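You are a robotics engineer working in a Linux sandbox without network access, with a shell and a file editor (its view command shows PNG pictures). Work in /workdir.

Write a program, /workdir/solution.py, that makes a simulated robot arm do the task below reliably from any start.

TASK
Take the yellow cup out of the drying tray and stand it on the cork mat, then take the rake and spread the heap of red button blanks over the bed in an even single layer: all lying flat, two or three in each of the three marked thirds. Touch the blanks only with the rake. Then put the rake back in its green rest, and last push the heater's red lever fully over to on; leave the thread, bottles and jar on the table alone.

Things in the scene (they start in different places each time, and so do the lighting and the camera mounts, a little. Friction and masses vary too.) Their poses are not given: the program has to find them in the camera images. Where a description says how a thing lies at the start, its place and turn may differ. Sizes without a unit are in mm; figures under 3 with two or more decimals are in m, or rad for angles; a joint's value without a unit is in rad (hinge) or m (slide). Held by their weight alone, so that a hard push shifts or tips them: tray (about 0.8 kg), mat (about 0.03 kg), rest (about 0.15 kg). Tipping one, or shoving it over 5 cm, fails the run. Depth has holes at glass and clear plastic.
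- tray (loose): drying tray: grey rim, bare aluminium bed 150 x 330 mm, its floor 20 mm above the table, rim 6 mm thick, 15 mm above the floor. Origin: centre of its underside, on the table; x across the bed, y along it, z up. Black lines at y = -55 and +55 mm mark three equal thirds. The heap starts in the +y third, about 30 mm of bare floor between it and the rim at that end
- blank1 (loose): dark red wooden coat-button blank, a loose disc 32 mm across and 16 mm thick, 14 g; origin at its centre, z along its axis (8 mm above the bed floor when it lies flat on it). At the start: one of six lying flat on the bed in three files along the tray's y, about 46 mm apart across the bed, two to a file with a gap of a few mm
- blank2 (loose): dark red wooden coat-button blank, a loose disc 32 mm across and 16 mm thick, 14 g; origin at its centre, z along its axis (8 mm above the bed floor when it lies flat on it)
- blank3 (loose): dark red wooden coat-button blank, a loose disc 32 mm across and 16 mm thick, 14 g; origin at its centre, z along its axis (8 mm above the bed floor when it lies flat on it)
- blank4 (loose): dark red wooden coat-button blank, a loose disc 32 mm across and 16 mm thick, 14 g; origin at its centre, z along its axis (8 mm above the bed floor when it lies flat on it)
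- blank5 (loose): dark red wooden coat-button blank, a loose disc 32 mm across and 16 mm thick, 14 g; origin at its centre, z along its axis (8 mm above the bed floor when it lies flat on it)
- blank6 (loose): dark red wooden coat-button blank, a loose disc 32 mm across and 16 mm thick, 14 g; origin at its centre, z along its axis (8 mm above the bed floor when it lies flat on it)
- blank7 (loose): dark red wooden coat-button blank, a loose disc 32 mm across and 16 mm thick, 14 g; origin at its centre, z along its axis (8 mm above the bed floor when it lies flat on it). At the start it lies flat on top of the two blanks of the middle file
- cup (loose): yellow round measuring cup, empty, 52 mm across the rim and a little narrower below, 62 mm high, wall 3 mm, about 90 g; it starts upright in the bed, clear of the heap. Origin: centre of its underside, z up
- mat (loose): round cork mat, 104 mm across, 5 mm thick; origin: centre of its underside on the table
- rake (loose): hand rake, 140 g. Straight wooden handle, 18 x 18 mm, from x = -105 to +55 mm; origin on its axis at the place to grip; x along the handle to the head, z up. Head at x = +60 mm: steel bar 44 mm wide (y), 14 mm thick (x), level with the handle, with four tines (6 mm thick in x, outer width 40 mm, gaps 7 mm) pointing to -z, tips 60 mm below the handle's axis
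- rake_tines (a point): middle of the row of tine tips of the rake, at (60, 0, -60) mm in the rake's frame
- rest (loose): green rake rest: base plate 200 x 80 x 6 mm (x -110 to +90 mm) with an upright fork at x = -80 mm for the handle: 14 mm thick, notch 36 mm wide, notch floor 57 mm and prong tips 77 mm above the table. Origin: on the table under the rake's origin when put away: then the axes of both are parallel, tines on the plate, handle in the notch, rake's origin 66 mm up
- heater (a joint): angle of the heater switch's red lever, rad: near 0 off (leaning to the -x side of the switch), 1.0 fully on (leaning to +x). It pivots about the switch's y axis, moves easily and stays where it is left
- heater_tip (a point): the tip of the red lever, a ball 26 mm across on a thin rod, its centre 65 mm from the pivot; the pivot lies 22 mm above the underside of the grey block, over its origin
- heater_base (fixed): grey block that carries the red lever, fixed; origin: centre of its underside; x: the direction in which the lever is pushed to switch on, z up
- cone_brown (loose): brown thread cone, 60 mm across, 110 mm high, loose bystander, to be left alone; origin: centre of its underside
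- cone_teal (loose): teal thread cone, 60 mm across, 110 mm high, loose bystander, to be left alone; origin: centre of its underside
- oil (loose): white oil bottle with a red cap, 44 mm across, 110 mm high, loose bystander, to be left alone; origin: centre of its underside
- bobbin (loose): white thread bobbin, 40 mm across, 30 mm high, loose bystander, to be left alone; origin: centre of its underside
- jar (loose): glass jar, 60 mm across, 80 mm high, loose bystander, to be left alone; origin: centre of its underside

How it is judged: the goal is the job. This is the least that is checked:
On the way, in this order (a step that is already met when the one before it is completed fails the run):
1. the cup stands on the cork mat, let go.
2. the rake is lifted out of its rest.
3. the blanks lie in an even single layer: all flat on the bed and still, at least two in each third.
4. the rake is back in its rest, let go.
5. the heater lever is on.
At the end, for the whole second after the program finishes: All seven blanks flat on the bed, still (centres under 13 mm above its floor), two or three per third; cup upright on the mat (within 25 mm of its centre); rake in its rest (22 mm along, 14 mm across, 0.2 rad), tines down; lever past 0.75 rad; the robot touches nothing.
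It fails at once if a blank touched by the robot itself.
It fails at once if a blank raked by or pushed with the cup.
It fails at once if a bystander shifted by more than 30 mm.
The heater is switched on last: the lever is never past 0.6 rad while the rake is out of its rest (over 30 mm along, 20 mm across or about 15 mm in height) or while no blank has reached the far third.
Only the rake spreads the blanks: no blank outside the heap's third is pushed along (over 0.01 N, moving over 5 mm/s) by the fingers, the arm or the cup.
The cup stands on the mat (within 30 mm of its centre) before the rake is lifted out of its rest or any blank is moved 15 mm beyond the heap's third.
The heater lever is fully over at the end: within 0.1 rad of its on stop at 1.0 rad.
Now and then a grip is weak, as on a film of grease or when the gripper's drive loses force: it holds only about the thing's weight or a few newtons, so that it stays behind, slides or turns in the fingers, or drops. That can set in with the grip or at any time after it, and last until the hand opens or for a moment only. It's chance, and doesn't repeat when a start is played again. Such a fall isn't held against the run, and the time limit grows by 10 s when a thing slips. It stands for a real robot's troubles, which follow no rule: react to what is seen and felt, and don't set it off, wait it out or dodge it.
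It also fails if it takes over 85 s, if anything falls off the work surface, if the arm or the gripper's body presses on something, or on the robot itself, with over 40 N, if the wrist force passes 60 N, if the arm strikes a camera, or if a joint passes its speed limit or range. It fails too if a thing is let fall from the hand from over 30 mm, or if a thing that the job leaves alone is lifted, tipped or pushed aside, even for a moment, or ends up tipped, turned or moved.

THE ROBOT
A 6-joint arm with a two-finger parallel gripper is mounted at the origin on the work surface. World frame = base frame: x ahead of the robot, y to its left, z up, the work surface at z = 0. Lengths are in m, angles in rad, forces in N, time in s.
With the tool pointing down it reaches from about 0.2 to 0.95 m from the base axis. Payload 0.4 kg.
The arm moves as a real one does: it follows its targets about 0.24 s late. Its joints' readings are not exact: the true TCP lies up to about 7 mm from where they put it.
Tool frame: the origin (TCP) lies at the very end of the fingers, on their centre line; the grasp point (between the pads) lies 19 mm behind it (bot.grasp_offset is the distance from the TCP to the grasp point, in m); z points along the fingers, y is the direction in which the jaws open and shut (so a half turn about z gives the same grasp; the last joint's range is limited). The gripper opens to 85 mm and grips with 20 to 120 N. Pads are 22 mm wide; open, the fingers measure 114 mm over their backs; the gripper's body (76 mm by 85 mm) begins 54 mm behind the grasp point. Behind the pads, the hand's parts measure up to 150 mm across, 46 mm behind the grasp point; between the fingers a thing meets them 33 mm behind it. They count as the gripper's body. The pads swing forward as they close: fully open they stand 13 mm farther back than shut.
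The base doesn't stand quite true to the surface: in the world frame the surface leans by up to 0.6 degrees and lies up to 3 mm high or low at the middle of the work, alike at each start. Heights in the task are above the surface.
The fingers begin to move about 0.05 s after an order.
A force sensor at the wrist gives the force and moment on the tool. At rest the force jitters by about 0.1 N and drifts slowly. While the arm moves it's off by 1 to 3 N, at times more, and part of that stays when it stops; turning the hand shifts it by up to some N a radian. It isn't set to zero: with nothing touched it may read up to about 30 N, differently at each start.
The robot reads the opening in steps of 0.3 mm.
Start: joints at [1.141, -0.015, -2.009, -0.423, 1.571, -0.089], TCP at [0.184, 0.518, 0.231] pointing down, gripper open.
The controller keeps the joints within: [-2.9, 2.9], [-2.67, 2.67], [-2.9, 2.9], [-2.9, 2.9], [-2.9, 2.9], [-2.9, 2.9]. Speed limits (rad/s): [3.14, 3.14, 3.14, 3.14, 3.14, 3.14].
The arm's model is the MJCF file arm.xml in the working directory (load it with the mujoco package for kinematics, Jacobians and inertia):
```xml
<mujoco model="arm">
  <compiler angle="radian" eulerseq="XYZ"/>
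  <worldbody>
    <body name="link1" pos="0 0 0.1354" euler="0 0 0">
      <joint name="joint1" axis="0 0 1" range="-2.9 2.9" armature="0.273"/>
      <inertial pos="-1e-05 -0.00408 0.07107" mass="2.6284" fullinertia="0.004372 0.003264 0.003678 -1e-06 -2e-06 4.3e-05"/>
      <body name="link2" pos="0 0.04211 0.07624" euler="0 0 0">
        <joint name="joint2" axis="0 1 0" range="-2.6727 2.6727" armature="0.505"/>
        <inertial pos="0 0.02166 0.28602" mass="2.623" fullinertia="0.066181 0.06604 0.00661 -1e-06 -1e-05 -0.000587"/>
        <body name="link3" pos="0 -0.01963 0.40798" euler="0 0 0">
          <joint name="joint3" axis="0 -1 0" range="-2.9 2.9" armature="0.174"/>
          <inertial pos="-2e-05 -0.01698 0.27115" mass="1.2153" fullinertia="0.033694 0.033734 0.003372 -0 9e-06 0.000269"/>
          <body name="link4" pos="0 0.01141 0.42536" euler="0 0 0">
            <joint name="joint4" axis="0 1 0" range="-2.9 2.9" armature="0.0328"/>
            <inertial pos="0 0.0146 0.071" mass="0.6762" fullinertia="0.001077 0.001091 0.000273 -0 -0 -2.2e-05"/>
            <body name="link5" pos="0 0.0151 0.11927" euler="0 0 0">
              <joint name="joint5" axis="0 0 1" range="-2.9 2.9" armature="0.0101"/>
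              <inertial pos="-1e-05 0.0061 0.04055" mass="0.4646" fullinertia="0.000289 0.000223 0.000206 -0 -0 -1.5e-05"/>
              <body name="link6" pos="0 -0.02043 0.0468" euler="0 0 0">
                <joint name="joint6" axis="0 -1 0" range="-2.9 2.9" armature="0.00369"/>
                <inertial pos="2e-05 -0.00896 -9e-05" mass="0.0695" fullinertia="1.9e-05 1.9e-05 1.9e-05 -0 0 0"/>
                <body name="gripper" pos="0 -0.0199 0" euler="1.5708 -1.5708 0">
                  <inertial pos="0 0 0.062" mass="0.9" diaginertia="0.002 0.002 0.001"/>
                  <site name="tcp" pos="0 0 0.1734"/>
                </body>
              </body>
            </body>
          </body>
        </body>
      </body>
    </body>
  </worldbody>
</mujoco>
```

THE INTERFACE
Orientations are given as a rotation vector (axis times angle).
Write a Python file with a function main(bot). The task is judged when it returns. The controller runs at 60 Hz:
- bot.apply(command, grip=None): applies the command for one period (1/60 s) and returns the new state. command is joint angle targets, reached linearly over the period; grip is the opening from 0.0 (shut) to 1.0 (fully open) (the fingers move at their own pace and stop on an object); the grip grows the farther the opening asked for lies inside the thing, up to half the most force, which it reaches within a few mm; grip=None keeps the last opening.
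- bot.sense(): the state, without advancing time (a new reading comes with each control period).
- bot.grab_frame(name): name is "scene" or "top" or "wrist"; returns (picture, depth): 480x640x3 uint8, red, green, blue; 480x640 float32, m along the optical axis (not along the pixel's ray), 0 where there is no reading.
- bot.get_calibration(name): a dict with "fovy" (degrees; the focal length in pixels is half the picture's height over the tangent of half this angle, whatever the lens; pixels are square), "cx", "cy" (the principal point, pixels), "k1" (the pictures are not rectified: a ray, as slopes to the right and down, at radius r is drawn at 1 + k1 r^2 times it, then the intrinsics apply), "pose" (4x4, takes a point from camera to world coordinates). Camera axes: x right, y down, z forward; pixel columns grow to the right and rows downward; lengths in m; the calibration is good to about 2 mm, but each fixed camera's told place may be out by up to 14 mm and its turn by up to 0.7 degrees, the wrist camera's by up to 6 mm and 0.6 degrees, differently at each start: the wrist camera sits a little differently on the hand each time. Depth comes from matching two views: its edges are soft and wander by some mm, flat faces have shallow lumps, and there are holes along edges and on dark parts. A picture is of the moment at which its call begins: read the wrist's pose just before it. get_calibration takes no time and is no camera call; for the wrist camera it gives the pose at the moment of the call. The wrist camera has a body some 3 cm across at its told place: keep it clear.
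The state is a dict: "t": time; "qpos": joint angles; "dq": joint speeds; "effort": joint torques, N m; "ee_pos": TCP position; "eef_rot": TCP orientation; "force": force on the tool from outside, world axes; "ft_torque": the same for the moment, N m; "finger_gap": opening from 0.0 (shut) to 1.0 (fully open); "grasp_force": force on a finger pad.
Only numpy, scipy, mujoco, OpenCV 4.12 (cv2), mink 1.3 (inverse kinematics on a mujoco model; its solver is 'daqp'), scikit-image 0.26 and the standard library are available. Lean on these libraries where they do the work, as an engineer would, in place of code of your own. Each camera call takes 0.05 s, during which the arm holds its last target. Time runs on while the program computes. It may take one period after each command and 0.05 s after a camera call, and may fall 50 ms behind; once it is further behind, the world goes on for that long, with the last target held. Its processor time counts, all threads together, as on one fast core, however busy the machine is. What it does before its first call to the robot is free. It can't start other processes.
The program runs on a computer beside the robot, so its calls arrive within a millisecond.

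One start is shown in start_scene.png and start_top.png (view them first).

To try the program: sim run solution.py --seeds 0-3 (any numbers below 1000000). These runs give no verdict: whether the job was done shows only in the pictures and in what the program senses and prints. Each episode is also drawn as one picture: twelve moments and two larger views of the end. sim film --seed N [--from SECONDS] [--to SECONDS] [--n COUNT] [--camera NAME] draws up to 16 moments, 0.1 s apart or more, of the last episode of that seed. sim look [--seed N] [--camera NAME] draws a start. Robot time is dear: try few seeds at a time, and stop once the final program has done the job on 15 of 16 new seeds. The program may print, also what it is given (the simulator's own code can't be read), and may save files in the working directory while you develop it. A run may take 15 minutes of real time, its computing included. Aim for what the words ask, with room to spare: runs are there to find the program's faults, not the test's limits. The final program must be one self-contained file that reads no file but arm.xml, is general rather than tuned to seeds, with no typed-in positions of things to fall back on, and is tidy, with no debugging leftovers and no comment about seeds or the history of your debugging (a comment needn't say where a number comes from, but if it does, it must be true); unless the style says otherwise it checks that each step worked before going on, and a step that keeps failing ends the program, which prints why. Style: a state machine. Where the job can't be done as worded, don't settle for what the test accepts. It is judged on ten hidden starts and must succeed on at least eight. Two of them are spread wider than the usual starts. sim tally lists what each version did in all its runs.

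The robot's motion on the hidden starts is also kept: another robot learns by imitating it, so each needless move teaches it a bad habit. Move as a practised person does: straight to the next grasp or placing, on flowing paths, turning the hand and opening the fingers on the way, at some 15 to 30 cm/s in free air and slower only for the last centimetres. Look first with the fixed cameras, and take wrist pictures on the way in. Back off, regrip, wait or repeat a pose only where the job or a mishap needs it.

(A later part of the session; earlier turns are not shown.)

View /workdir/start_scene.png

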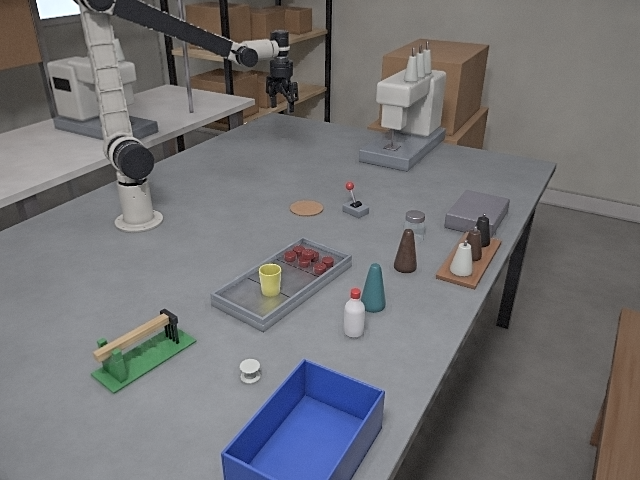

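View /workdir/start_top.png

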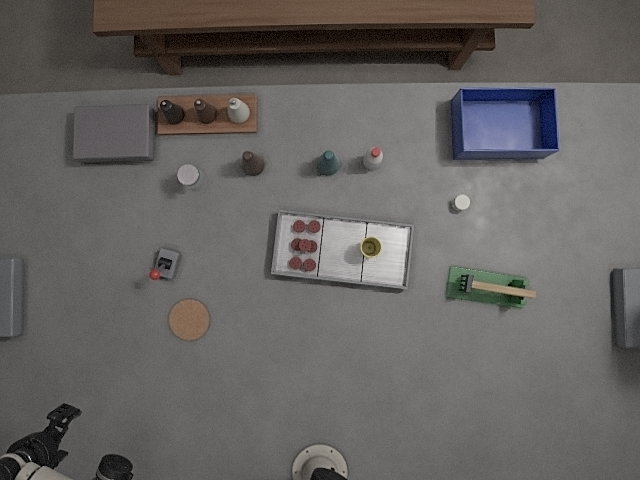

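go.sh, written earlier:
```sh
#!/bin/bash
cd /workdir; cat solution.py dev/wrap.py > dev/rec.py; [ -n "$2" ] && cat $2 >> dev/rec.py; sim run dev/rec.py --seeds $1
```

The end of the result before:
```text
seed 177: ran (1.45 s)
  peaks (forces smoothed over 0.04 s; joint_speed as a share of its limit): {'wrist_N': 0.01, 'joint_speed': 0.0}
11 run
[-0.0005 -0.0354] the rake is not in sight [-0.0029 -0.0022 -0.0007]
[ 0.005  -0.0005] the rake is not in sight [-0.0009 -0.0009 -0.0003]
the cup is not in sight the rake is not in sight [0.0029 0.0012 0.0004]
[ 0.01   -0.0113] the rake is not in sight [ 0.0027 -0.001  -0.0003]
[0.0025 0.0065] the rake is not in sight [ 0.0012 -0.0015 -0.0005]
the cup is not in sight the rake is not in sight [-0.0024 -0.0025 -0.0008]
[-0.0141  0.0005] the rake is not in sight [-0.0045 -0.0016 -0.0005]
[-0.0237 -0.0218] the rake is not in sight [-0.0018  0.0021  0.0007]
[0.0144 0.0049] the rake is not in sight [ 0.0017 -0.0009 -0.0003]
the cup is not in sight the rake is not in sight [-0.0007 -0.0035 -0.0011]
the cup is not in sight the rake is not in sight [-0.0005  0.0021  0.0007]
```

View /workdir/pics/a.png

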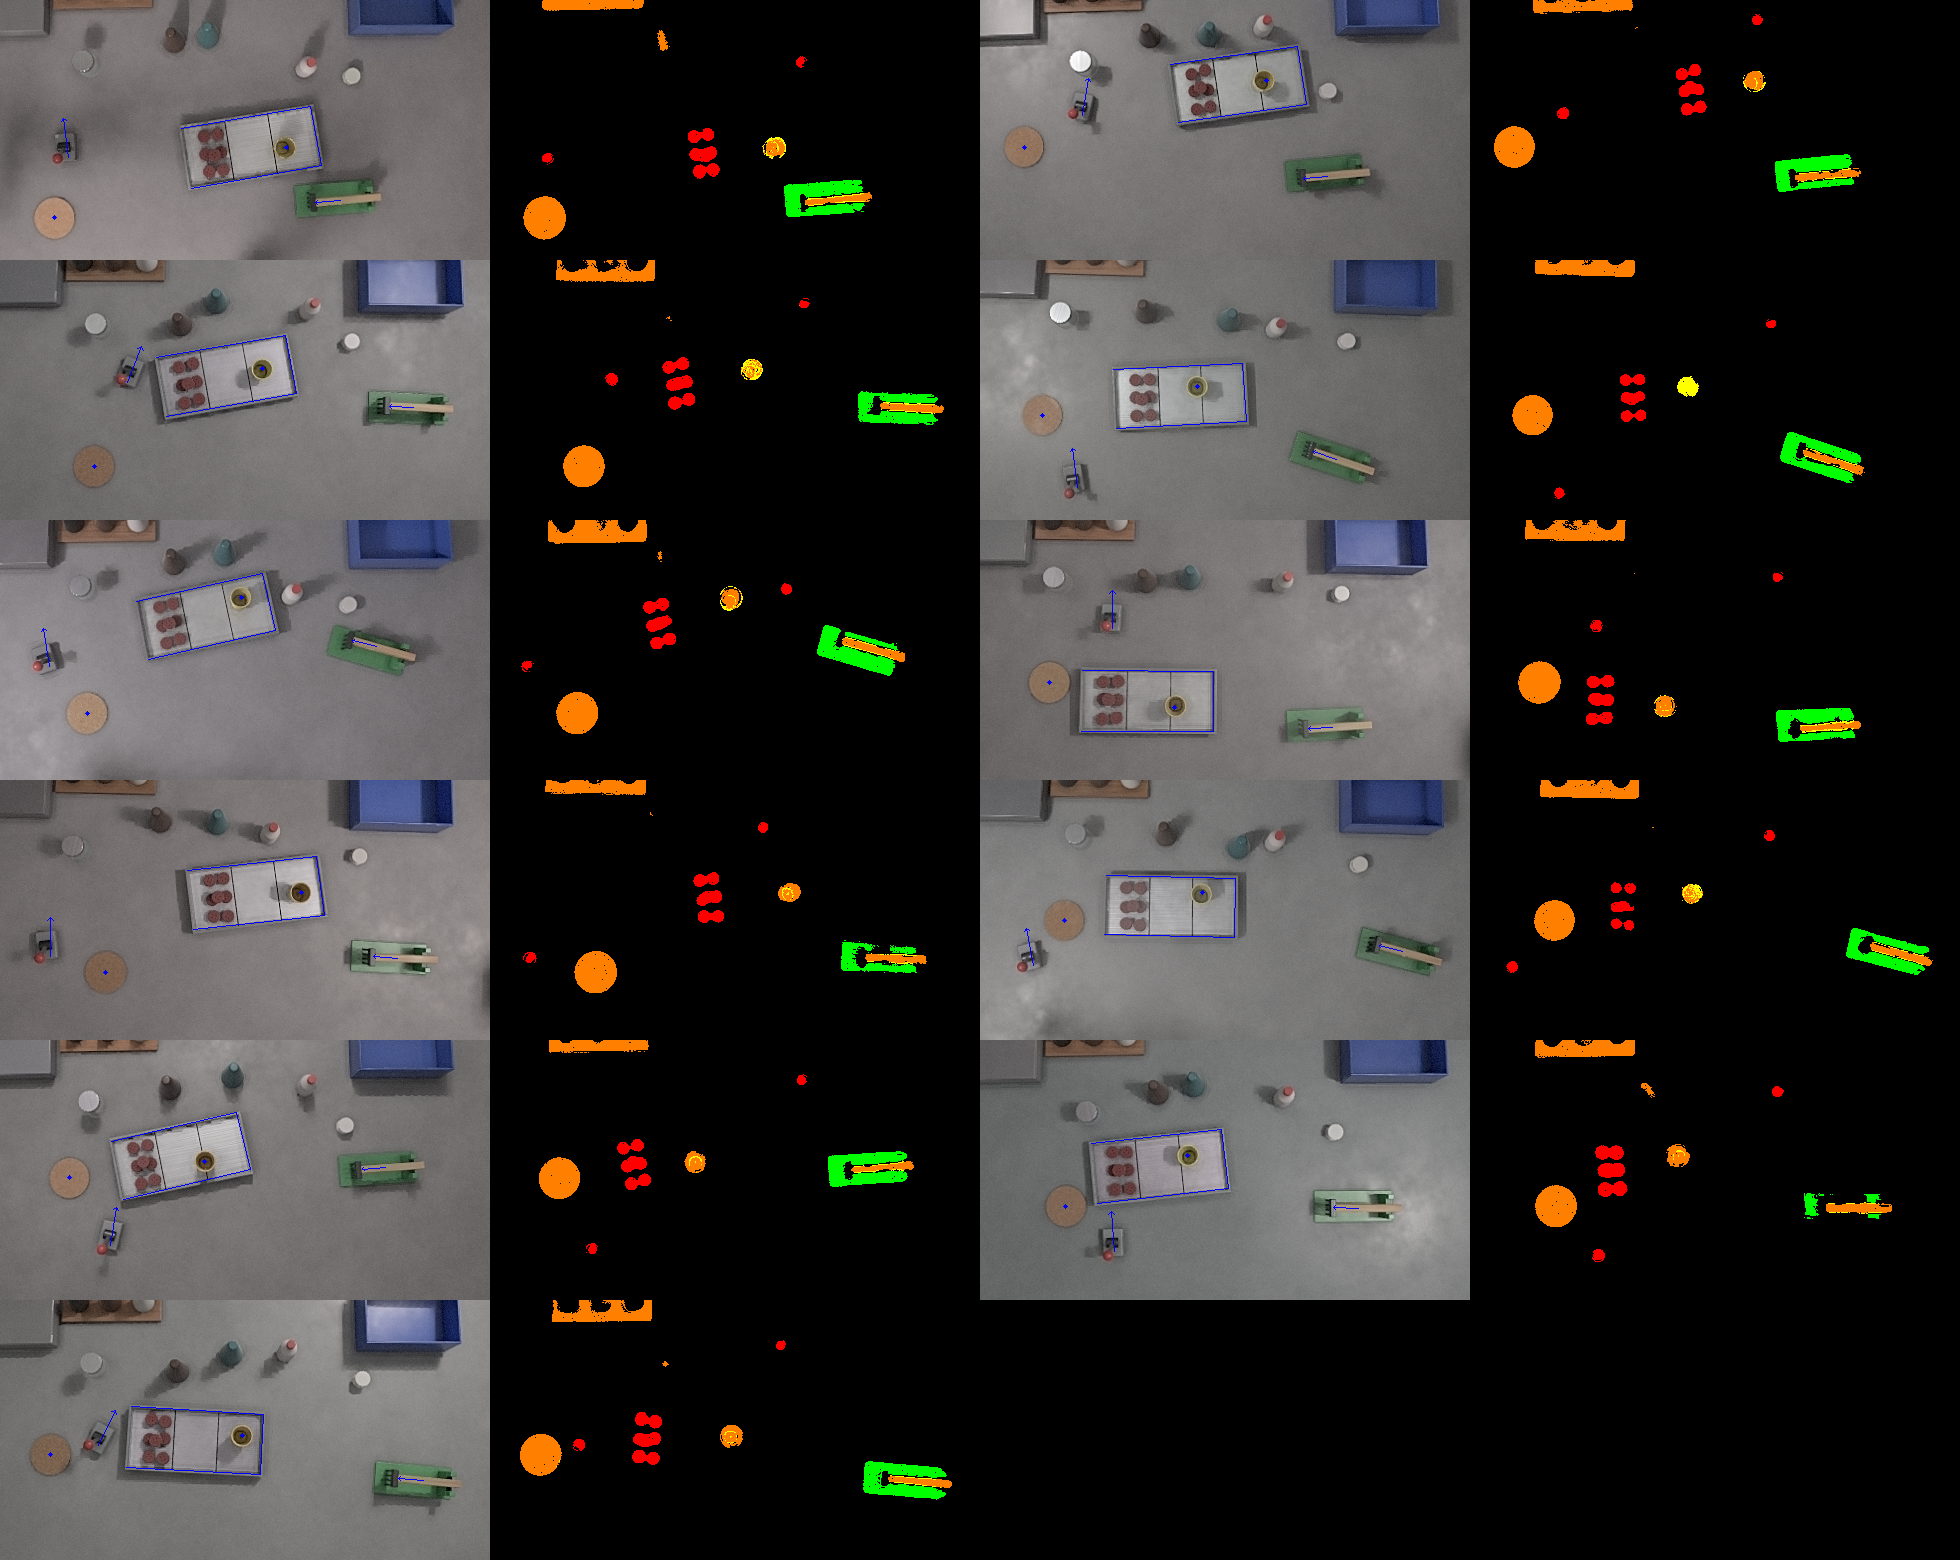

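```bash
cd /workdir; PYTHONPATH=dev python3 - <<'E'
from ed import *
rep('''    plate = picture.xyz[picture.green & picture.between(0.003, 0.009) & picture.near(guess[:2, 3], 0.15)][:, :2]
''','''    mask = picture.between(REST_PLATE - 0.003, REST_PLATE + 0.003) & picture.in_box(guess, [0.13, 0.065, 1.0])
    plate = picture.xyz[cv2.morphologyEx(mask.astype(np.uint8), cv2.MORPH_OPEN, np.ones((5, 5))) > 0][:, :2]
''')
rep('''    local = cv2.transform(picture.xyz, np.linalg.inv(guess)[:3])
    inside = (np.abs(local - np.float32([-0.02, 0, 0])) < np.float32([0.12, slack, 0.05])).all(-1)
''','''    inside = picture.in_box(guess, [0.13, slack, 0.05])
''')
rep('''    def smooth(self''','''    def in_box(self, box, half):
        half = np.array(half, float)
        return cv2.inRange(cv2.transform(self.xyz, np.linalg.inv(box)[:3]), -half, half) > 0

    def smooth(self''')
rep('''        red, height = picture.red[row, column], picture.height[row, column] - FLOOR
''','''        # Glare can wash the red out, so a level face that is not of another colour counts too.
        faces = picture.smooth(0.004) & ~picture.tan & ~picture.yellow
        red, height = picture.red[row, column], picture.height[row, column] - FLOOR
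''')
rep("self.map[seen & red & (np.abs","self.map[seen & (red | faces[row, column]) & (np.abs")
rep("proud = picture.red & picture.between(FLOOR + BLANK_THICK + 0.005, FLOOR + 0.045) & picture.smooth(0.004)","proud = faces & picture.between(FLOOR + BLANK_THICK + 0.005, FLOOR + 0.042)")
rep('''self.top, self.scene, self.wrist = Camera(bot, "top", 1), Camera(bot, "scene", 1), Camera(bot, "wrist", 2)''','''self.top, self.wrist = Camera(bot, "top", 1), Camera(bot, "wrist", 2)''')
between('    def search(self','    # ---- the start','''    def search(self, locate):
        """Find a lost thing with the top camera, drawing the arm aside if it hides it."""
        arm = self.arm
        self.lift(self.table + 0.14)
        arm.run_to_last(0.2)
        try:
            return locate(self.top.take())
        except Failure:
            aside = arm_heading(arm.goal) + 0.5
            self.travel(pose(direction(aside) * 0.38, self.table + 0.16, arm.goal[3]))
            arm.settle(0.03)
            return locate(self.top.take())

''')
rep('''        self.lift(self.table + 0.15)
        self.arm.settle(0.02)
        self.cup = self.search(locate_cup)''','''        self.cup = self.search(locate_cup) + self.top_error''')
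rep('''        self.lift(self.table + 0.15)
        self.arm.settle(0.02)
        self.rake = self.search(locate_rake)
''','''        self.rake = self.search(locate_rake)
        self.rake[:3, 3] += np.r_[self.top_error, self.table]
''')
rep("shift = self.bed.centre - before\n        self.cup","self.top_error = shift = self.bed.centre - before\n        self.cup")
rep('''        self.rest = self.rake
        self.obstacles.points''','''        self.obstacles.points''')
rep('''
        def find(picture):
            rest = find_rest(picture, self.rest)
            self.rest = self.rest if rest is None else rest
            return find_rake(picture, self.rake)

        rake = self.sight(find, 0.05)
''','''        rake = self.sight(lambda picture: find_rake(picture, self.rake), 0.05)
''')
rep('''        self.rake = rake
        return self.grip_rake
''','''        self.rake = rake
        if self.rest is None:
            self.rest = level_frame(rake[:3, 3], heading(rake[:, 0]))
        return self.grip_rake
''')
rep('''        self.stroke = None
        self.spread_done''','''        self.rest = None            # the rake's frame when it is put away
        self.stroke = None
        self.spread_done''')
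rep('''        if rest is None:
            raise Failure("the rest is not where it was seen")
        self.rest = self.rake = rest
        down = self.hand_for(rest)
''','''        self.rest = self.rake = self.rest if rest is None else rest
        down = self.hand_for(self.rest)
''')
save()
E
python3 dev/t4.py | grep -A4 '^\[\[\|None'| head -30; dev/go.sh 124,135,170,177
```

```text
[[-0.1527 -0.9883  0.      0.4596]
 [ 0.9883 -0.1527  0.     -0.4251]
 [ 0.      0.      1.      0.0753]
 [ 0.      0.      0.      1.    ]] [[-0.1604 -0.9871 -0.0016  0.4574]
 [ 0.987  -0.1604  0.0097 -0.4267]
--
[[-0.1536 -0.9881  0.      0.4593]
 [ 0.9881 -0.1536  0.     -0.4252]
 [ 0.      0.      1.      0.075 ]
 [ 0.      0.      0.      1.    ]] [[-0.1565 -0.9877 -0.0015  0.4577]
 [ 0.9876 -0.1565  0.0096 -0.4269]
--
[[ 0.1732 -0.9849  0.      0.4752]
 [ 0.9849  0.1732  0.     -0.5296]
 [ 0.      0.      1.      0.0739]
 [ 0.      0.      0.      1.    ]] [[ 0.1768 -0.9843  0.0006  0.4766]
 [ 0.9842  0.1768  0.0032 -0.5325]
--
[[ 0.182  -0.9833  0.      0.4746]
 [ 0.9833  0.182   0.     -0.5298]
 [ 0.      0.      1.      0.0739]
 [ 0.      0.      0.      1.    ]] [[ 0.1869 -0.9824  0.0009  0.4767]
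 [ 0.9824  0.1869  0.0048 -0.5328]
seed 124: ran (33.35 s, 0.08 s of it while the program computed)
  peaks (forces smoothed over 0.04 s; joint_speed as a share of its limit): {'wrist_N': 23.62, 'joint_speed': 0.45}
  printed:
      14.7 stroke [[-42, 144], [-38, 104], [-36, -66]] 0.006 flat [[48, 114], [44, 78], [-46, 76], [-44, 114], [1, 79], [2, 113]] proud [([1.0, 98.0], None)]
      18.3 stroke [[2, 140], [2, 16]] 0.0215 flat [[48, 114], [-58, -88], [44, 78], [1, 78], [4, 114], [-46, -117]] proud [([2.0, 98.0], None)]
      20.6 stroke [[46, 144], [43, 104], [39, 39]] 0.006 flat [[-59, -87], [48, 114], [4, 36], [2, 78], [44, 78], [3, 114], [-46, -117]] proud []
      23.1 return [[-59, -88], [-27, -83], [36, -12], [46, 18], [2, 35], [2, 78], [3, 113]]
    approach_tray 0.0, take_cup 2.3, grip_cup 2.7, place_cup 4.1, leave_cup 7.4, take_rake 7.8, grip_rake 10.7, lift_rake 12.1, survey 12.3, survey 17.1, survey 19.8, survey 22.3, leave_rake 26.3, switch_on 26.6
    done at 31.9 /workdir/data/r25805_177.pkl
seed 135: ran (34.4 s)
  peaks (forces smoothed over 0.04 s; joint_speed as a share of its limit): {'wrist_N': 19.15, 'joint_speed': 0.28}
  printed:
      15.1 stroke [[-46, 143], [-41, 103], [-37, -66]] 0.006 flat [[46, 80], [-44, 78], [-48, 113], [45, 114], [-2, 116], [3, 79]] proud [([-2.0, 95.0], None)]
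      18.7 stroke [[-2, 137], [-2, 16]] 0.0215 flat [[45, 114], [46, 79], [-2, 115], [-12, -97], [3, 78], [-42, -84]] proud [([-2.0, 95.0], None)]
      21.0 stroke [[44, 144], [41, 104], [37, 39]] 0.006 flat [[-4, 35], [2, 78], [46, 78], [-2, 116], [46, 114], [-12, -97], [-40, -84]] proud []
      23.3 return [[-12, -97], [-42, -83], [52, -9], [39, 19], [-4, 35], [2, 78], [-2, 115]]
    approach_tray 0.0, take_cup 2.8, grip_cup 3.2, place_cup 4.6, leave_cup 8.0, take_rake 8.4, grip_rake 11.3, lift_rake 12.6, survey 12.9, survey 17.5, survey 20.2, survey 22.7, leave_rake 26.6, switch_on 26.9
    done at 33.0 /workdir/data/r25807_179.pkl
seed 170: ran (34.18 s)
  peaks (forces smoothed over 0.04 s; joint_speed as a share of its limit): {'wrist_N': 18.71, 'joint_speed': 0.39}
  printed:
      15.4 stroke [[-46, 145], [-42, 105], [-38, -66]] 0.006 flat [[-44, 78], [43, 114], [46, 77], [-48, 115], [0, 76], [-2, 113]] proud [([-3.0, 98.0], None)]
      19.0 stroke [[-2, 140], [-2, 14]] 0.0215 flat [[42, 114], [46, 78], [0, 76], [-3, 114], [-41, -83], [-44, -117]] proud [([-2.0, 98.0], None)]
      21.3 stroke [[41, 146], [39, 106], [36, 39]] 0.006 flat [[-2, 116], [-2, 32], [46, 77], [43, 116], [0, 78], [-40, -83], [-44, -117]] proud []
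      23.7 return [[-30, -111], [-41, -81], [57, -6], [40, 19], [-2, 31], [0, 78], [-2, 116]]
    approach_tray 0.0, take_cup 2.7, grip_cup 3.1, place_cup 4.6, leave_cup 8.0, take_rake 8.4, grip_rake 11.6, lift_rake 12.9, survey 13.2, survey 17.8, survey 20.5, survey 23.1, leave_rake 26.8, switch_on 27.1
    done at 32.8 /workdir/data/r25805_178.pkl
seed 177: ran (36.63 s, 0.07 s of it while the program computed)
  peaks (forces smoothed over 0.04 s; joint_speed as a share of its limit): {'wrist_N': 20.27, 'joint_speed': 0.31}
  printed:
    /workdir/dev/rec.py:415: RuntimeWarning: invalid value encountered in cast
      drawn = np.rint(drawn / self.camera.stride).astype(int)
      15.3 stroke [[-42, 142], [-41, 102], [-37, -66]] 0.006 flat [[46, 78], [-48, 77], [-44, 112], [46, 114], [-2, 112], [-2, 77]] proud [([-0.0, 93.0], None)]
      18.8 stroke [[0, 135], [0, 15]] 0.0215 flat [[-58, -83], [46, 114], [46, 78], [-2, 113], [-1, 77], [-44, -85]] proud [([0.0, 93.0], None)]
      22.5 stroke [[44, 146], [43, 106], [39, 39]] 0.006 flat [[-26, -83], [-59, -83], [46, 78], [-2, 116], [-2, 80], [4, 37], [46, 116]] proud []
      25.1 return [[-59, -84], [-27, -83], [42, -16], [40, 17], [2, 36], [-1, 79], [-2, 114]]
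    approach_tray 0.0, take_cup 2.4, grip_cup 2.8, place_cup 4.2, leave_cup 7.3, take_rake 7.6, grip_rake 11.0, lift_rake 12.3, survey 12.6, survey 17.6, survey 20.3, survey 24.3, leave_rake 28.4, switch_on 28.7
    done at 35.2 /workdir/data/r25810_180.pkl
seed 124 drawn, picture: /workdir/pics/film_26_124.png
seed 135 drawn, picture: /workdir/pics/film_26_135.png
seed 170 drawn, picture: /workdir/pics/film_26_170.png
seed 177 drawn, picture: /workdir/pics/film_26_177.png
4 run
```

```bash
cd /workdir; cat > dev/replay.py <<'E'
from off import *
class Replay:
    def __init__(s,f): s.log,s.fr=load(f);s.i=0;s.k=0;s.st=s.fr[0][1];s.cal={x[0]:x[2] for x in s.fr[::-1]}
    def sense(s):
        if s.i<len(s.log) and s.st is None: return dict(s.log[s.i-1][0],t=s.log[s.i][0]['t']-1/60)
        return s.st
    def apply(s,c,g): s.st=s.log[s.i][0];s.i+=1;return s.st
    def get_calibration(s,n): return s.fr[s.k][2] if s.fr[s.k][0]==n else s.cal[n]
    def grab_frame(s,n):
        x=s.fr[s.k];s.k+=1;im,d=x[3],(x[4]/2e4).astype(np.float32)
        if d.shape[0]==240: d=d.repeat(2,0).repeat(2,1);im=im.repeat(2,0).repeat(2,1)
        s.st=dict(x[1],t=s.log[min(s.i,len(s.log)-1)][0]['t']-1/60);return im,d
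if __name__=='__main__':
    import warnings,traceback
    warnings.showwarning=lambda *a,**k:traceback.print_stack(limit=5)
    r=Replay(sys.argv[1]);j=S.Job(r);f=S.Bed.likely_blanks;maps=[]
    def g(b):
        o=f(b);n=len(b.blanks()[0]);print('%.2f'%j.arm.clock,n,np.rint(np.array(o[0])*1e3).tolist(),o[1])
        m=cv2.resize(np.array([[60,60,60],[255,255,255],[0,0,255],[255,0,0]],np.uint8)[b.map.T[::-1]],None,fx=2,fy=2,interpolation=0);m=cv2.copyMakeBorder(m,20,0,0,6,0);cv2.putText(m,'%.2f'%j.arm.clock,(5,15),0,.5,(0,255,255));maps.append(m);return o
    S.Bed.likely_blanks=g
    try: j.run()
    except Exception as e: print(repr(e))
    while len(maps)%12: maps.append(maps[0]*0)
    cv2.imwrite('/workdir/pics/b.png',np.vstack([np.hstack(maps[i:i+12]) for i in range(0,len(maps),12)]))
E
cat > dev/pk.py <<'E'
from off import *
for f in sys.argv[1:]:
    log,fr=load(f);t=np.array([l[0]['t'] for l in log]);F=np.array([l[0]['force'] for l in log]);from scipy.ndimage import median_filter
    D=F-median_filter(F,(181,1));n=np.linalg.norm(D,axis=1)
    print(f,[(round(t[i],2),D[i].round().tolist()) for i in range(len(t)) if n[i]>7 and n[i]==n[max(0,i-20):i+20].max()])
E
python3 dev/replay.py r25810; python3 dev/pk.py r25805_177 r25807 r25805_178 r25810
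```

View /workdir/pics/b.png

```text
12.57 6 [[-44.0, 112.0], [46.0, 116.0], [45.0, 79.0], [-48.0, 78.0], [-3.0, 114.0], [-2.0, 78.0]] [Proud(xy=array([-0.001 ,  0.0936]), axis=None)]
12.92 6 [[-44.0, 112.0], [46.0, 116.0], [45.0, 79.0], [-48.0, 78.0], [-3.0, 114.0], [-2.0, 78.0]] [Proud(xy=array([-0.001 ,  0.0936]), axis=None)]
13.27 6 [[-44.0, 112.0], [46.0, 116.0], [45.0, 79.0], [-48.0, 78.0], [-3.0, 114.0], [-2.0, 78.0]] [Proud(xy=array([-0.001 ,  0.0936]), axis=None)]
13.62 6 [[-44.0, 112.0], [46.0, 116.0], [45.0, 79.0], [-48.0, 78.0], [-3.0, 114.0], [-2.0, 78.0]] [Proud(xy=array([-0.001 ,  0.0936]), axis=None)]
13.97 6 [[-44.0, 112.0], [46.0, 116.0], [45.0, 79.0], [-48.0, 78.0], [-3.0, 114.0], [-2.0, 78.0]] [Proud(xy=array([-0.001 ,  0.0936]), axis=None)]
14.32 6 [[-44.0, 112.0], [46.0, 116.0], [45.0, 79.0], [-48.0, 78.0], [-3.0, 114.0], [-2.0, 78.0]] [Proud(xy=array([-0.001 ,  0.0936]), axis=None)]
14.67 6 [[-44.0, 112.0], [46.0, 116.0], [45.0, 79.0], [-48.0, 78.0], [-3.0, 114.0], [-2.0, 78.0]] [Proud(xy=array([-0.001 ,  0.0936]), axis=None)]
14.87 6 [[-44.0, 112.0], [46.0, 116.0], [45.0, 79.0], [-48.0, 78.0], [-3.0, 114.0], [-2.0, 78.0]] [Proud(xy=array([-0.001 ,  0.0936]), axis=None)]
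15.07 6 [[-44.0, 112.0], [46.0, 115.0], [45.0, 77.0], [-48.0, 76.0], [-3.0, 114.0], [-2.0, 77.0]] [Proud(xy=array([-0.0009,  0.0932]), axis=None)]
15.27 6 [[46.0, 78.0], [46.0, 114.0], [-44.0, 112.0], [-48.0, 77.0], [-2.0, 112.0], [-2.0, 77.0]] [Proud(xy=array([-0.0003,  0.0926]), axis=None)]
17.65 4 [[46.0, 78.0], [46.0, 114.0], [-3.0, 111.0], [-3.0, 77.0], [-48.0, -117.0], [-44.0, -85.0]] [Proud(xy=array([0.0036, 0.0929]), axis=None)]
17.85 4 [[46.0, 78.0], [46.0, 114.0], [-3.0, 111.0], [-3.0, 77.0], [-48.0, -117.0], [-44.0, -85.0]] [Proud(xy=array([0.0036, 0.0929]), axis=None)]
18.05 4 [[46.0, 78.0], [46.0, 114.0], [-3.0, 111.0], [-3.0, 77.0], [-48.0, -117.0], [-44.0, -85.0]] [Proud(xy=array([0.0036, 0.0929]), axis=None)]
18.25 5 [[46.0, 78.0], [46.0, 114.0], [-58.0, -84.0], [-3.0, 111.0], [-3.0, 77.0], [-44.0, -85.0]] [Proud(xy=array([0.0036, 0.0929]), axis=None)]
18.45 5 [[-58.0, -83.0], [45.0, 78.0], [46.0, 114.0], [-2.0, 76.0], [-3.0, 111.0], [-44.0, -85.0]] [Proud(xy=array([0.0036, 0.0929]), axis=None)]
18.65 5 [[46.0, 78.0], [-58.0, -83.0], [47.0, 114.0], [-2.0, 112.0], [-1.0, 77.0], [-44.0, -85.0]] [Proud(xy=array([0.0004, 0.0929]), axis=None)]
18.85 5 [[-58.0, -83.0], [46.0, 114.0], [46.0, 79.0], [-2.0, 113.0], [-1.0, 77.0], [-44.0, -85.0]] [Proud(xy=array([0.0004, 0.0929]), axis=None)]
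20.33 3 [[-58.0, -83.0], [46.0, 115.0], [45.0, 79.0], [0.0, 27.0], [-2.0, 113.0], [-1.0, 77.0], [-44.0, -85.0]] []
20.53 5 [[-59.0, -82.0], [46.0, 78.0], [4.0, 34.0], [46.0, 115.0], [-1.0, 78.0], [-2.0, 113.0], [-1.0, 77.0]] []
20.73 5 [[-59.0, -82.0], [46.0, 78.0], [4.0, 34.0], [46.0, 115.0], [-2.0, 78.0], [-2.0, 113.0]] []
20.93 5 [[-59.0, -82.0], [46.0, 78.0], [-1.0, 78.0], [46.0, 114.0], [4.0, 35.0], [-2.0, 113.0]] []
21.13 6 [[-59.0, -82.0], [46.0, 78.0], [47.0, 114.0], [-1.0, 78.0], [4.0, 35.0], [-2.0, 112.0]] []
21.33 6 [[-59.0, -82.0], [46.0, 78.0], [47.0, 114.0], [4.0, 34.0], [-1.0, 78.0], [-2.0, 112.0]] []
21.53 7 [[-59.0, -82.0], [4.0, 34.0], [46.0, 78.0], [-26.0, -82.0], [47.0, 114.0], [-1.0, 78.0], [-2.0, 112.0]] []
21.73 7 [[-59.0, -84.0], [4.0, 34.0], [46.0, 78.0], [47.0, 114.0], [-26.0, -84.0], [-1.0, 78.0], [-2.0, 112.0]] []
21.93 7 [[-26.0, -84.0], [-58.0, -84.0], [4.0, 34.0], [46.0, 78.0], [47.0, 114.0], [-1.0, 78.0], [-2.0, 112.0]] []
22.13 7 [[-26.0, -84.0], [-58.0, -84.0], [46.0, 78.0], [47.0, 114.0], [4.0, 34.0], [-1.0, 78.0], [-2.0, 112.0]] []
22.33 7 [[-26.0, -83.0], [-59.0, -83.0], [46.0, 78.0], [47.0, 114.0], [4.0, 34.0], [-2.0, 78.0], [-2.0, 112.0]] []
22.53 7 [[-26.0, -83.0], [-59.0, -83.0], [46.0, 78.0], [4.0, 37.0], [-2.0, 116.0], [-2.0, 80.0], [46.0, 116.0]] []
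24.28 5 [[-26.0, -83.0], [-59.0, -83.0], [-2.0, 116.0], [-1.0, 80.0], [4.0, 37.0], [46.0, -12.0], [46.0, 20.0]] []
24.48 5 [[-59.0, -81.0], [-26.0, -83.0], [-1.0, 80.0], [-2.0, 115.0], [4.0, 36.0], [46.0, -12.0], [46.0, 20.0]] []
24.68 5 [[-59.0, -81.0], [-27.0, -83.0], [-1.0, 80.0], [-2.0, 115.0], [2.0, 36.0], [46.0, -12.0], [46.0, 20.0]] []
24.88 6 [[-59.0, -81.0], [-27.0, -82.0], [-1.0, 79.0], [2.0, 36.0], [41.0, 18.0], [-2.0, 115.0], [46.0, -12.0]] []
r25805_177 [(np.float64(12.0), [-4.0, 3.0, 10.0]), (np.float64(31.15), [-17.0, -5.0, 19.0])]
r25807 [(np.float64(12.58), [-2.0, 2.0, 9.0]), (np.float64(32.32), [-13.0, -8.0, 11.0])]
r25805_178 [(np.float64(12.88), [-1.0, 3.0, 10.0]), (np.float64(32.08), [-15.0, -2.0, 12.0])]
r25810 [(np.float64(12.23), [-4.0, 3.0, 10.0]), (np.float64(34.47), [-12.0, -9.0, 13.0])]
```

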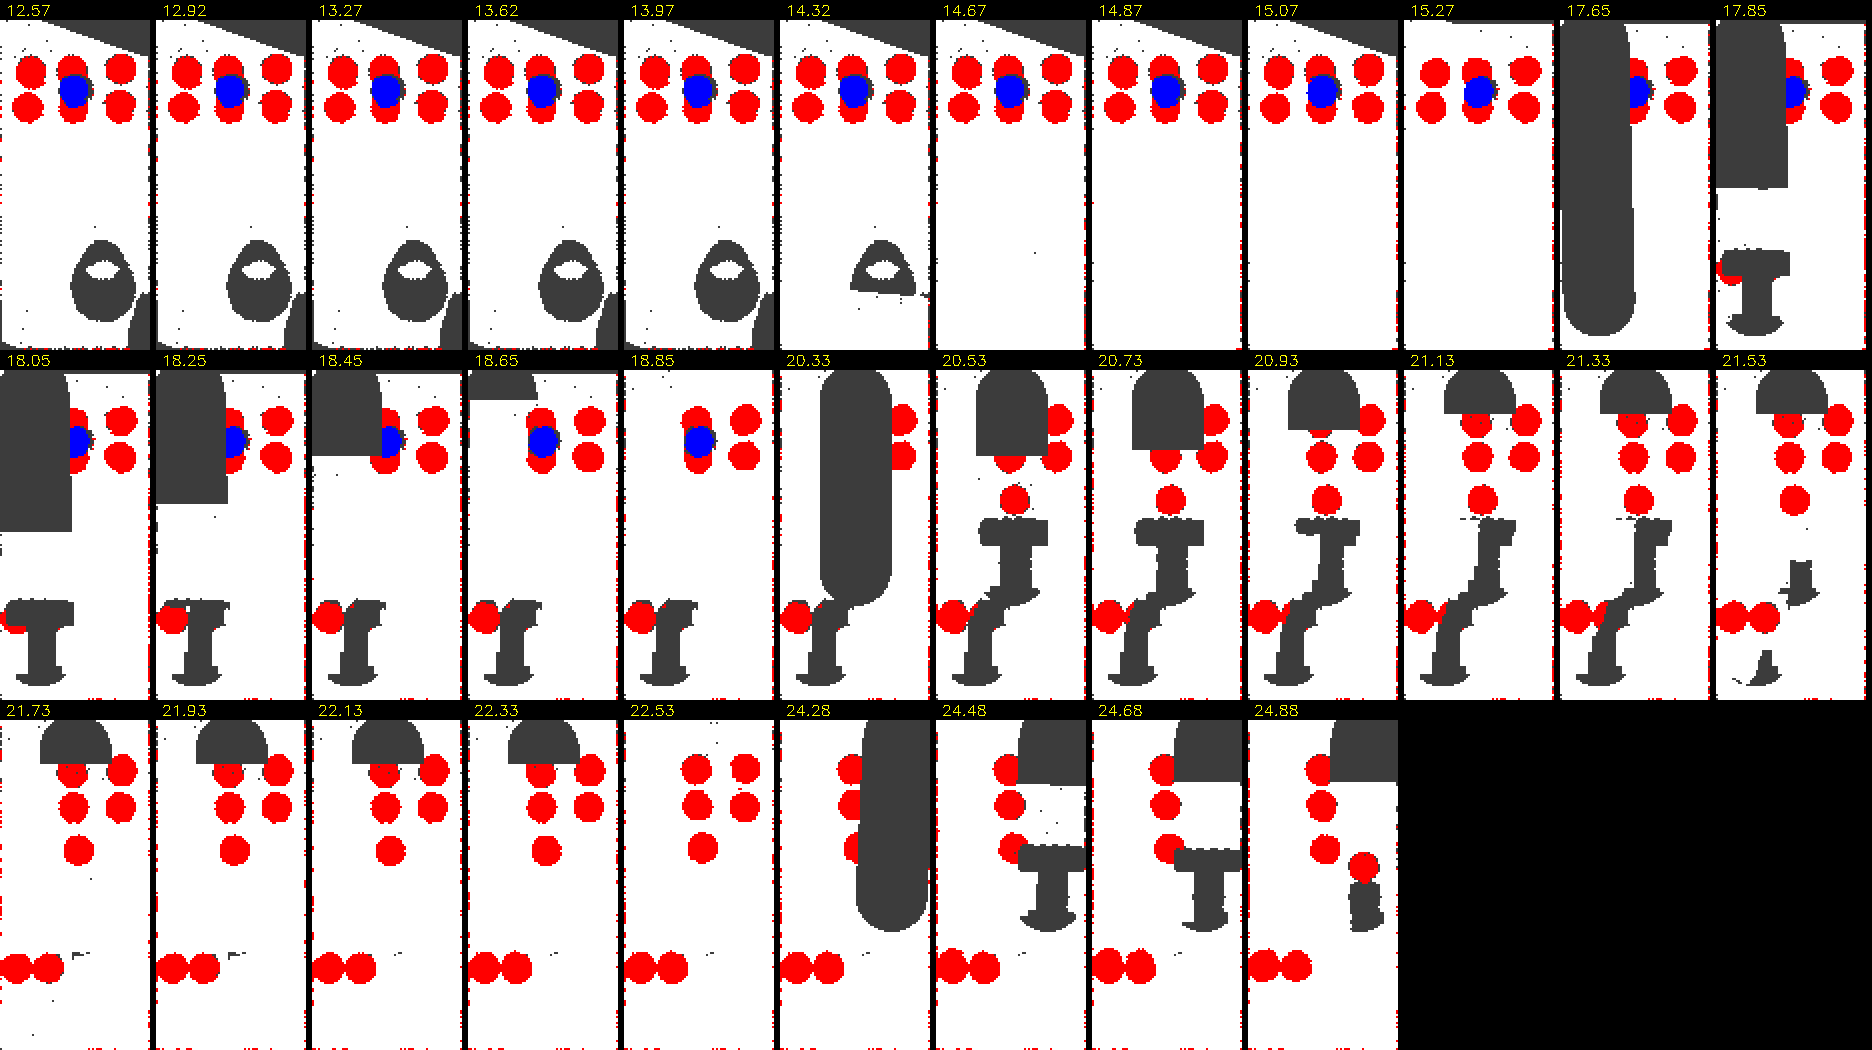

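```bash
cd /workdir; python3 dev/tr.py r25805_177 30.2 31.5 2; cat > dev/t8.py <<'E'
from off import *
for f in sys.argv[1:]:
    log,fr=load(f)
    p=pic(*[fr[1][i] for i in (0,2,3,4)]);S.calibrate_on_fingers(p,hand(fr[1][1]),.085);corr=p.camera.correction
    top=pic(*[fr[0][i] for i in (0,2,3,4)]);bed=S.Bed(*S.locate_tray(top));ball,fw=S.locate_lever(top,bed)
    for n,s,c,im,d in fr[-4:-2]:
        p=pic(n,c,im,d,corr);p.hide_hand(hand(s));sw=S.find_switch(p,ball+fw*.02,fw);print(sw, sw and (sw.ball-sw.pivot))
    F=np.array([l[0]['force'] for l in log[-200:]]);n=np.linalg.norm(F-np.median(F,0),axis=1);i=np.argmax(n>6);P=log[-200+i][0]['ee_pos']
    print('contact',(P-sw.pivot)[:2]@sw.forward,(P-sw.pivot)[2])
E
python3 dev/t8.py r25805_177 r25807 r25805_178 r25810
```

```text
30.22 [343.8 224.5  79.4] [23.  -0.3  2.7] F [-4.9 -0.8  3.2] T [ 0.038  0.517 -0.342] gap 0.0 cmd 0.0 gf 1.5
30.25 [346.9 224.6  79.9] [23.3 -0.4  2.2] F [-3.3 -1.1  3.7] T [ 0.082  0.426 -0.351] gap 0.0 cmd 0.0 gf 1.4
30.28 [350.2 224.7  80.4] [23.3 -0.4  1.5] F [-2.6  0.8  1.6] T [ 0.087  0.345 -0.345] gap 0.0 cmd 0.0 gf 1.2
30.32 [353.6 224.8  80.9] [23.2 -0.5  0.6] F [-2.7  0.3  1.6] T [ 0.098  0.31  -0.33 ] gap 0.0 cmd 0.0 gf 1.1
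30.35 [357.  224.9  81.4] [23.  -0.5 -0.4] F [-3.2  0.3  2.1] T [ 0.107  0.27  -0.327] gap 0.0 cmd 0.0 gf 0.9
30.38 [360.4 224.9  81.7] [22.9 -0.5 -1.5] F [-2.4  0.2  2.7] T [ 0.126  0.232 -0.32 ] gap 0.0 cmd 0.0 gf 0.8
30.42 [363.7 224.9  81.8] [22.5 -0.4 -2.3] F [-1.9 -0.4  1.8] T [ 0.156  0.198 -0.332] gap -0.0 cmd 0.0 gf 0.8
30.45 [366.9 224.8  81.7] [21.7 -0.4 -2.8] F [-1.2  0.3 -0. ] T [ 0.16   0.189 -0.33 ] gap -0.0 cmd 0.0 gf 0.7
30.48 [370.1 224.7  81.4] [20.4 -0.2 -3. ] F [-1.9  0.5 -0.1] T [ 0.162  0.176 -0.32 ] gap -0.0 cmd 0.0 gf 0.7
30.52 [373.2 224.6  81. ] [18.4 -0.1 -2.9] F [-2.2  0.3  0.6] T [ 0.164  0.133 -0.335] gap -0.0 cmd 0.0 gf 0.6
30.55 [376.3 224.6  80.6] [16.2 -0.1 -2.7] F [-1.9  0.6  0.8] T [ 0.165  0.131 -0.327] gap -0.0 cmd 0.0 gf 0.6
30.58 [379.1 224.5  80.3] [13.9 -0.  -2.5] F [-1.3  1.6  1.2] T [ 0.164  0.112 -0.331] gap -0.0 cmd 0.0 gf 0.5
30.62 [381.7 224.5  79.9] [12.   0.  -2.3] F [-0.4  1.7  1.3] T [ 0.156  0.081 -0.319] gap -0.0 cmd 0.0 gf 0.5
30.65 [384.  224.5  79.5] [10.4  0.1 -2.1] F [-0.7 -0.3  1.4] T [ 0.175  0.078 -0.326] gap -0.0 cmd 0.0 gf 0.5
30.68 [385.9 224.4  79.1] [ 9.1  0.1 -1.9] F [-0.7 -0.2  1.8] T [ 0.17   0.071 -0.334] gap -0.0 cmd 0.0 gf 0.5
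30.72 [387.6 224.4  78.8] [ 8.   0.1 -1.7] F [-0.9  0.1  1.2] T [ 0.171  0.072 -0.328] gap -0.0 cmd 0.0 gf 0.4
30.75 [389.1 224.4  78.4] [ 7.2  0.2 -1.6] F [-1.2  0.8  0.8] T [ 0.17   0.062 -0.326] gap -0.0 cmd 0.0 gf 0.4
30.78 [390.3 224.4  78.2] [ 6.6  0.2 -1.5] F [-1.7  0.   0.6] T [ 0.172  0.057 -0.331] gap 0.0 cmd 0.0 gf 0.4
30.82 [391.4 224.4  77.9] [ 6.1  0.2 -1.4] F [-0.9  0.4  1.1] T [ 0.174  0.076 -0.318] gap 0.0 cmd 0.0 gf 0.4
30.85 [392.5 224.4  77.6] [ 5.7  0.2 -1.4] F [-1.2  0.5  1.2] T [ 0.185  0.079 -0.321] gap 0.0 cmd 0.0 gf 0.4
30.88 [393.4 224.4  77.4] [ 5.5  0.2 -1.3] F [-0.9  0.6  1. ] T [ 0.177  0.082 -0.327] gap 0.0 cmd 0.0 gf 0.4
30.92 [394.2 224.5  77.2] [ 5.3  0.1 -1.3] F [-1.1  1.   0.9] T [ 0.174  0.064 -0.322] gap 0.0 cmd 0.0 gf 0.4
30.95 [395.  224.5  77. ] [ 5.1  0.1 -1.3] F [-1.1  1.   0.7] T [ 0.18   0.077 -0.322] gap 0.0 cmd 0.0 gf 0.4
30.98 [395.8 224.5  76.8] [ 5.   0.1 -1.2] F [-0.9  1.2  0.5] T [ 0.174  0.078 -0.316] gap 0.0 cmd 0.0 gf 0.4
31.02 [396.5 224.5  76.6] [ 4.9  0.1 -1.2] F [-1.   0.4  0.5] T [ 0.176  0.071 -0.32 ] gap 0.0 cmd 0.0 gf 0.4
31.05 [397.2 224.5  76.4] [ 4.9  0.1 -1.2] F [-1.3 -0.   0.7] T [ 0.188  0.08  -0.327] gap 0.0 cmd 0.0 gf 0.4
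31.08 [397.7 224.6  76.1] [ 5.   0.  -1.1] F [-6.  -1.1  5.4] T [-0.048  0.974 -0.347] gap 0.0 cmd 0.0 gf 3.0
31.12 [398.  224.7  75.9] [-0.3 -0.1  0.2] F [-13.4  -3.2  13.1] T [-0.493  2.224 -0.378] gap 0.0 cmd 0.0 gf 6.6
31.15 [398.1 224.8  75.8] [-0.6 -0.2  0.8] F [-18.4  -5.   19.1] T [-0.847  3.157 -0.396] gap 0.0 cmd 0.0 gf 9.3
31.18 [398.1 224.8  75.7] [-0.9 -0.2  1.8] F [-17.3  -3.9  16.4] T [-0.702  2.911 -0.384] gap 0.0 cmd 0.0 gf 8.4
31.22 [398.1 224.8  75.7] [-1.6 -0.3  3.4] F [-17.1  -4.3  16.4] T [-0.725  2.949 -0.384] gap 0.0 cmd 0.0 gf 8.6
31.25 [398.1 224.8  75.7] [-2.5 -0.3  5.8] F [-16.8  -4.2  15.8] T [-0.708  2.902 -0.385] gap 0.0 cmd 0.0 gf 8.5
31.28 [398.  224.8  75.8] [-3.8 -0.2  9. ] F [-14.5  -3.4  11. ] T [-0.56   2.551 -0.373] gap 0.0 cmd 0.0 gf 7.4
31.32 [397.8 224.7  76.1] [-5.2 -0.2 12.8] F [-9.4 -1.1  3.9] T [-0.142  1.609 -0.341] gap 0.0 cmd 0.0 gf 4.6
31.35 [397.5 224.5  76.5] [-6.8  0.  17. ] F [-3.2  1.4 -3. ] T [ 0.299  0.433 -0.325] gap 0.0 cmd 0.0 gf 1.2
31.38 [397.5 224.3  77.8] [-8.7  0.2 20.6] F [-1.1 -0.1 -2. ] T [ 0.133  0.192 -0.329] gap 0.0 cmd 0.0 gf 0.7
31.42 [397.3 224.1  80. ] [-10.5   0.4  23.4] F [-0.2  0.7 -0.9] T [ 0.143 -0.074 -0.314] gap 0.0 cmd 0.0 gf 0.0
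31.45 [396.9 223.8  82.7] [-12.1   0.6  25.6] F [-0.5  0.8 -0.8] T [ 0.141 -0.063 -0.315] gap 0.0 cmd 0.0 gf 0.0
31.48 [396.2 223.3  85.7] [-13.4   1.1  27.6] F [-2.1  0.5 -1.2] T [ 0.151 -0.048 -0.336] gap 0.0 cmd 0.0 gf 0.0
Switch(pivot=array([0.3918, 0.2245, 0.0257]), forward=array([0.9999, 0.0112]), ball=array([0.3653, 0.2234, 0.0854]), angle=np.float64(0.0804532133033602)) [-0.0265 -0.0011  0.0597]
Switch(pivot=array([0.3895, 0.2245, 0.0249]), forward=array([0.9988, 0.0488]), ball=array([0.4214, 0.2252, 0.0821]), angle=np.float64(1.0114422891447767)) [0.0318 0.0007 0.0572]
contact 0.008146216914331537 0.05119231613373414
Switch(pivot=array([0.565 , 0.4304, 0.0215]), forward=array([0.9461, 0.3239]), ball=array([0.5428, 0.4236, 0.0826]), angle=np.float64(0.13455563955050187)) [-0.0222 -0.0069  0.0611]
Switch(pivot=array([0.5656, 0.4313, 0.0213]), forward=array([0.9499, 0.3127]), ball=array([0.5939, 0.4402, 0.0785]), angle=np.float64(0.9738736958871057)) [0.0283 0.0089 0.0572]
contact 0.006536708702588831 0.05027591230488615
Switch(pivot=array([0.6341, 0.2275, 0.0255]), forward=array([ 0.9329, -0.3601]), ball=array([0.6077, 0.2377, 0.0846]), angle=np.float64(0.04848516936669056)) [-0.0265  0.0102  0.059 ]
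Switch(pivot=array([0.632 , 0.2285, 0.0249]), forward=array([ 0.9478, -0.3188]), ball=array([0.6621, 0.2164, 0.0825]), angle=np.float64(1.0228146386805164)) [ 0.0302 -0.0121  0.0576]
contact 0.00846752642925326 0.05097596152762808
Switch(pivot=array([0.4497, 0.4381, 0.0261]), forward=array([0.9613, 0.2754]), ball=array([0.4264, 0.4328, 0.0864]), angle=np.float64(0.12468901595176418)) [-0.0233 -0.0053  0.0603]
Switch(pivot=array([0.4499, 0.4397, 0.0263]), forward=array([0.9578, 0.2873]), ball=array([0.4785, 0.4474, 0.0831]), angle=np.float64(0.9725910162035194)) [0.0286 0.0078 0.0568]
contact 0.00663498337371368 0.04991365775888762
```

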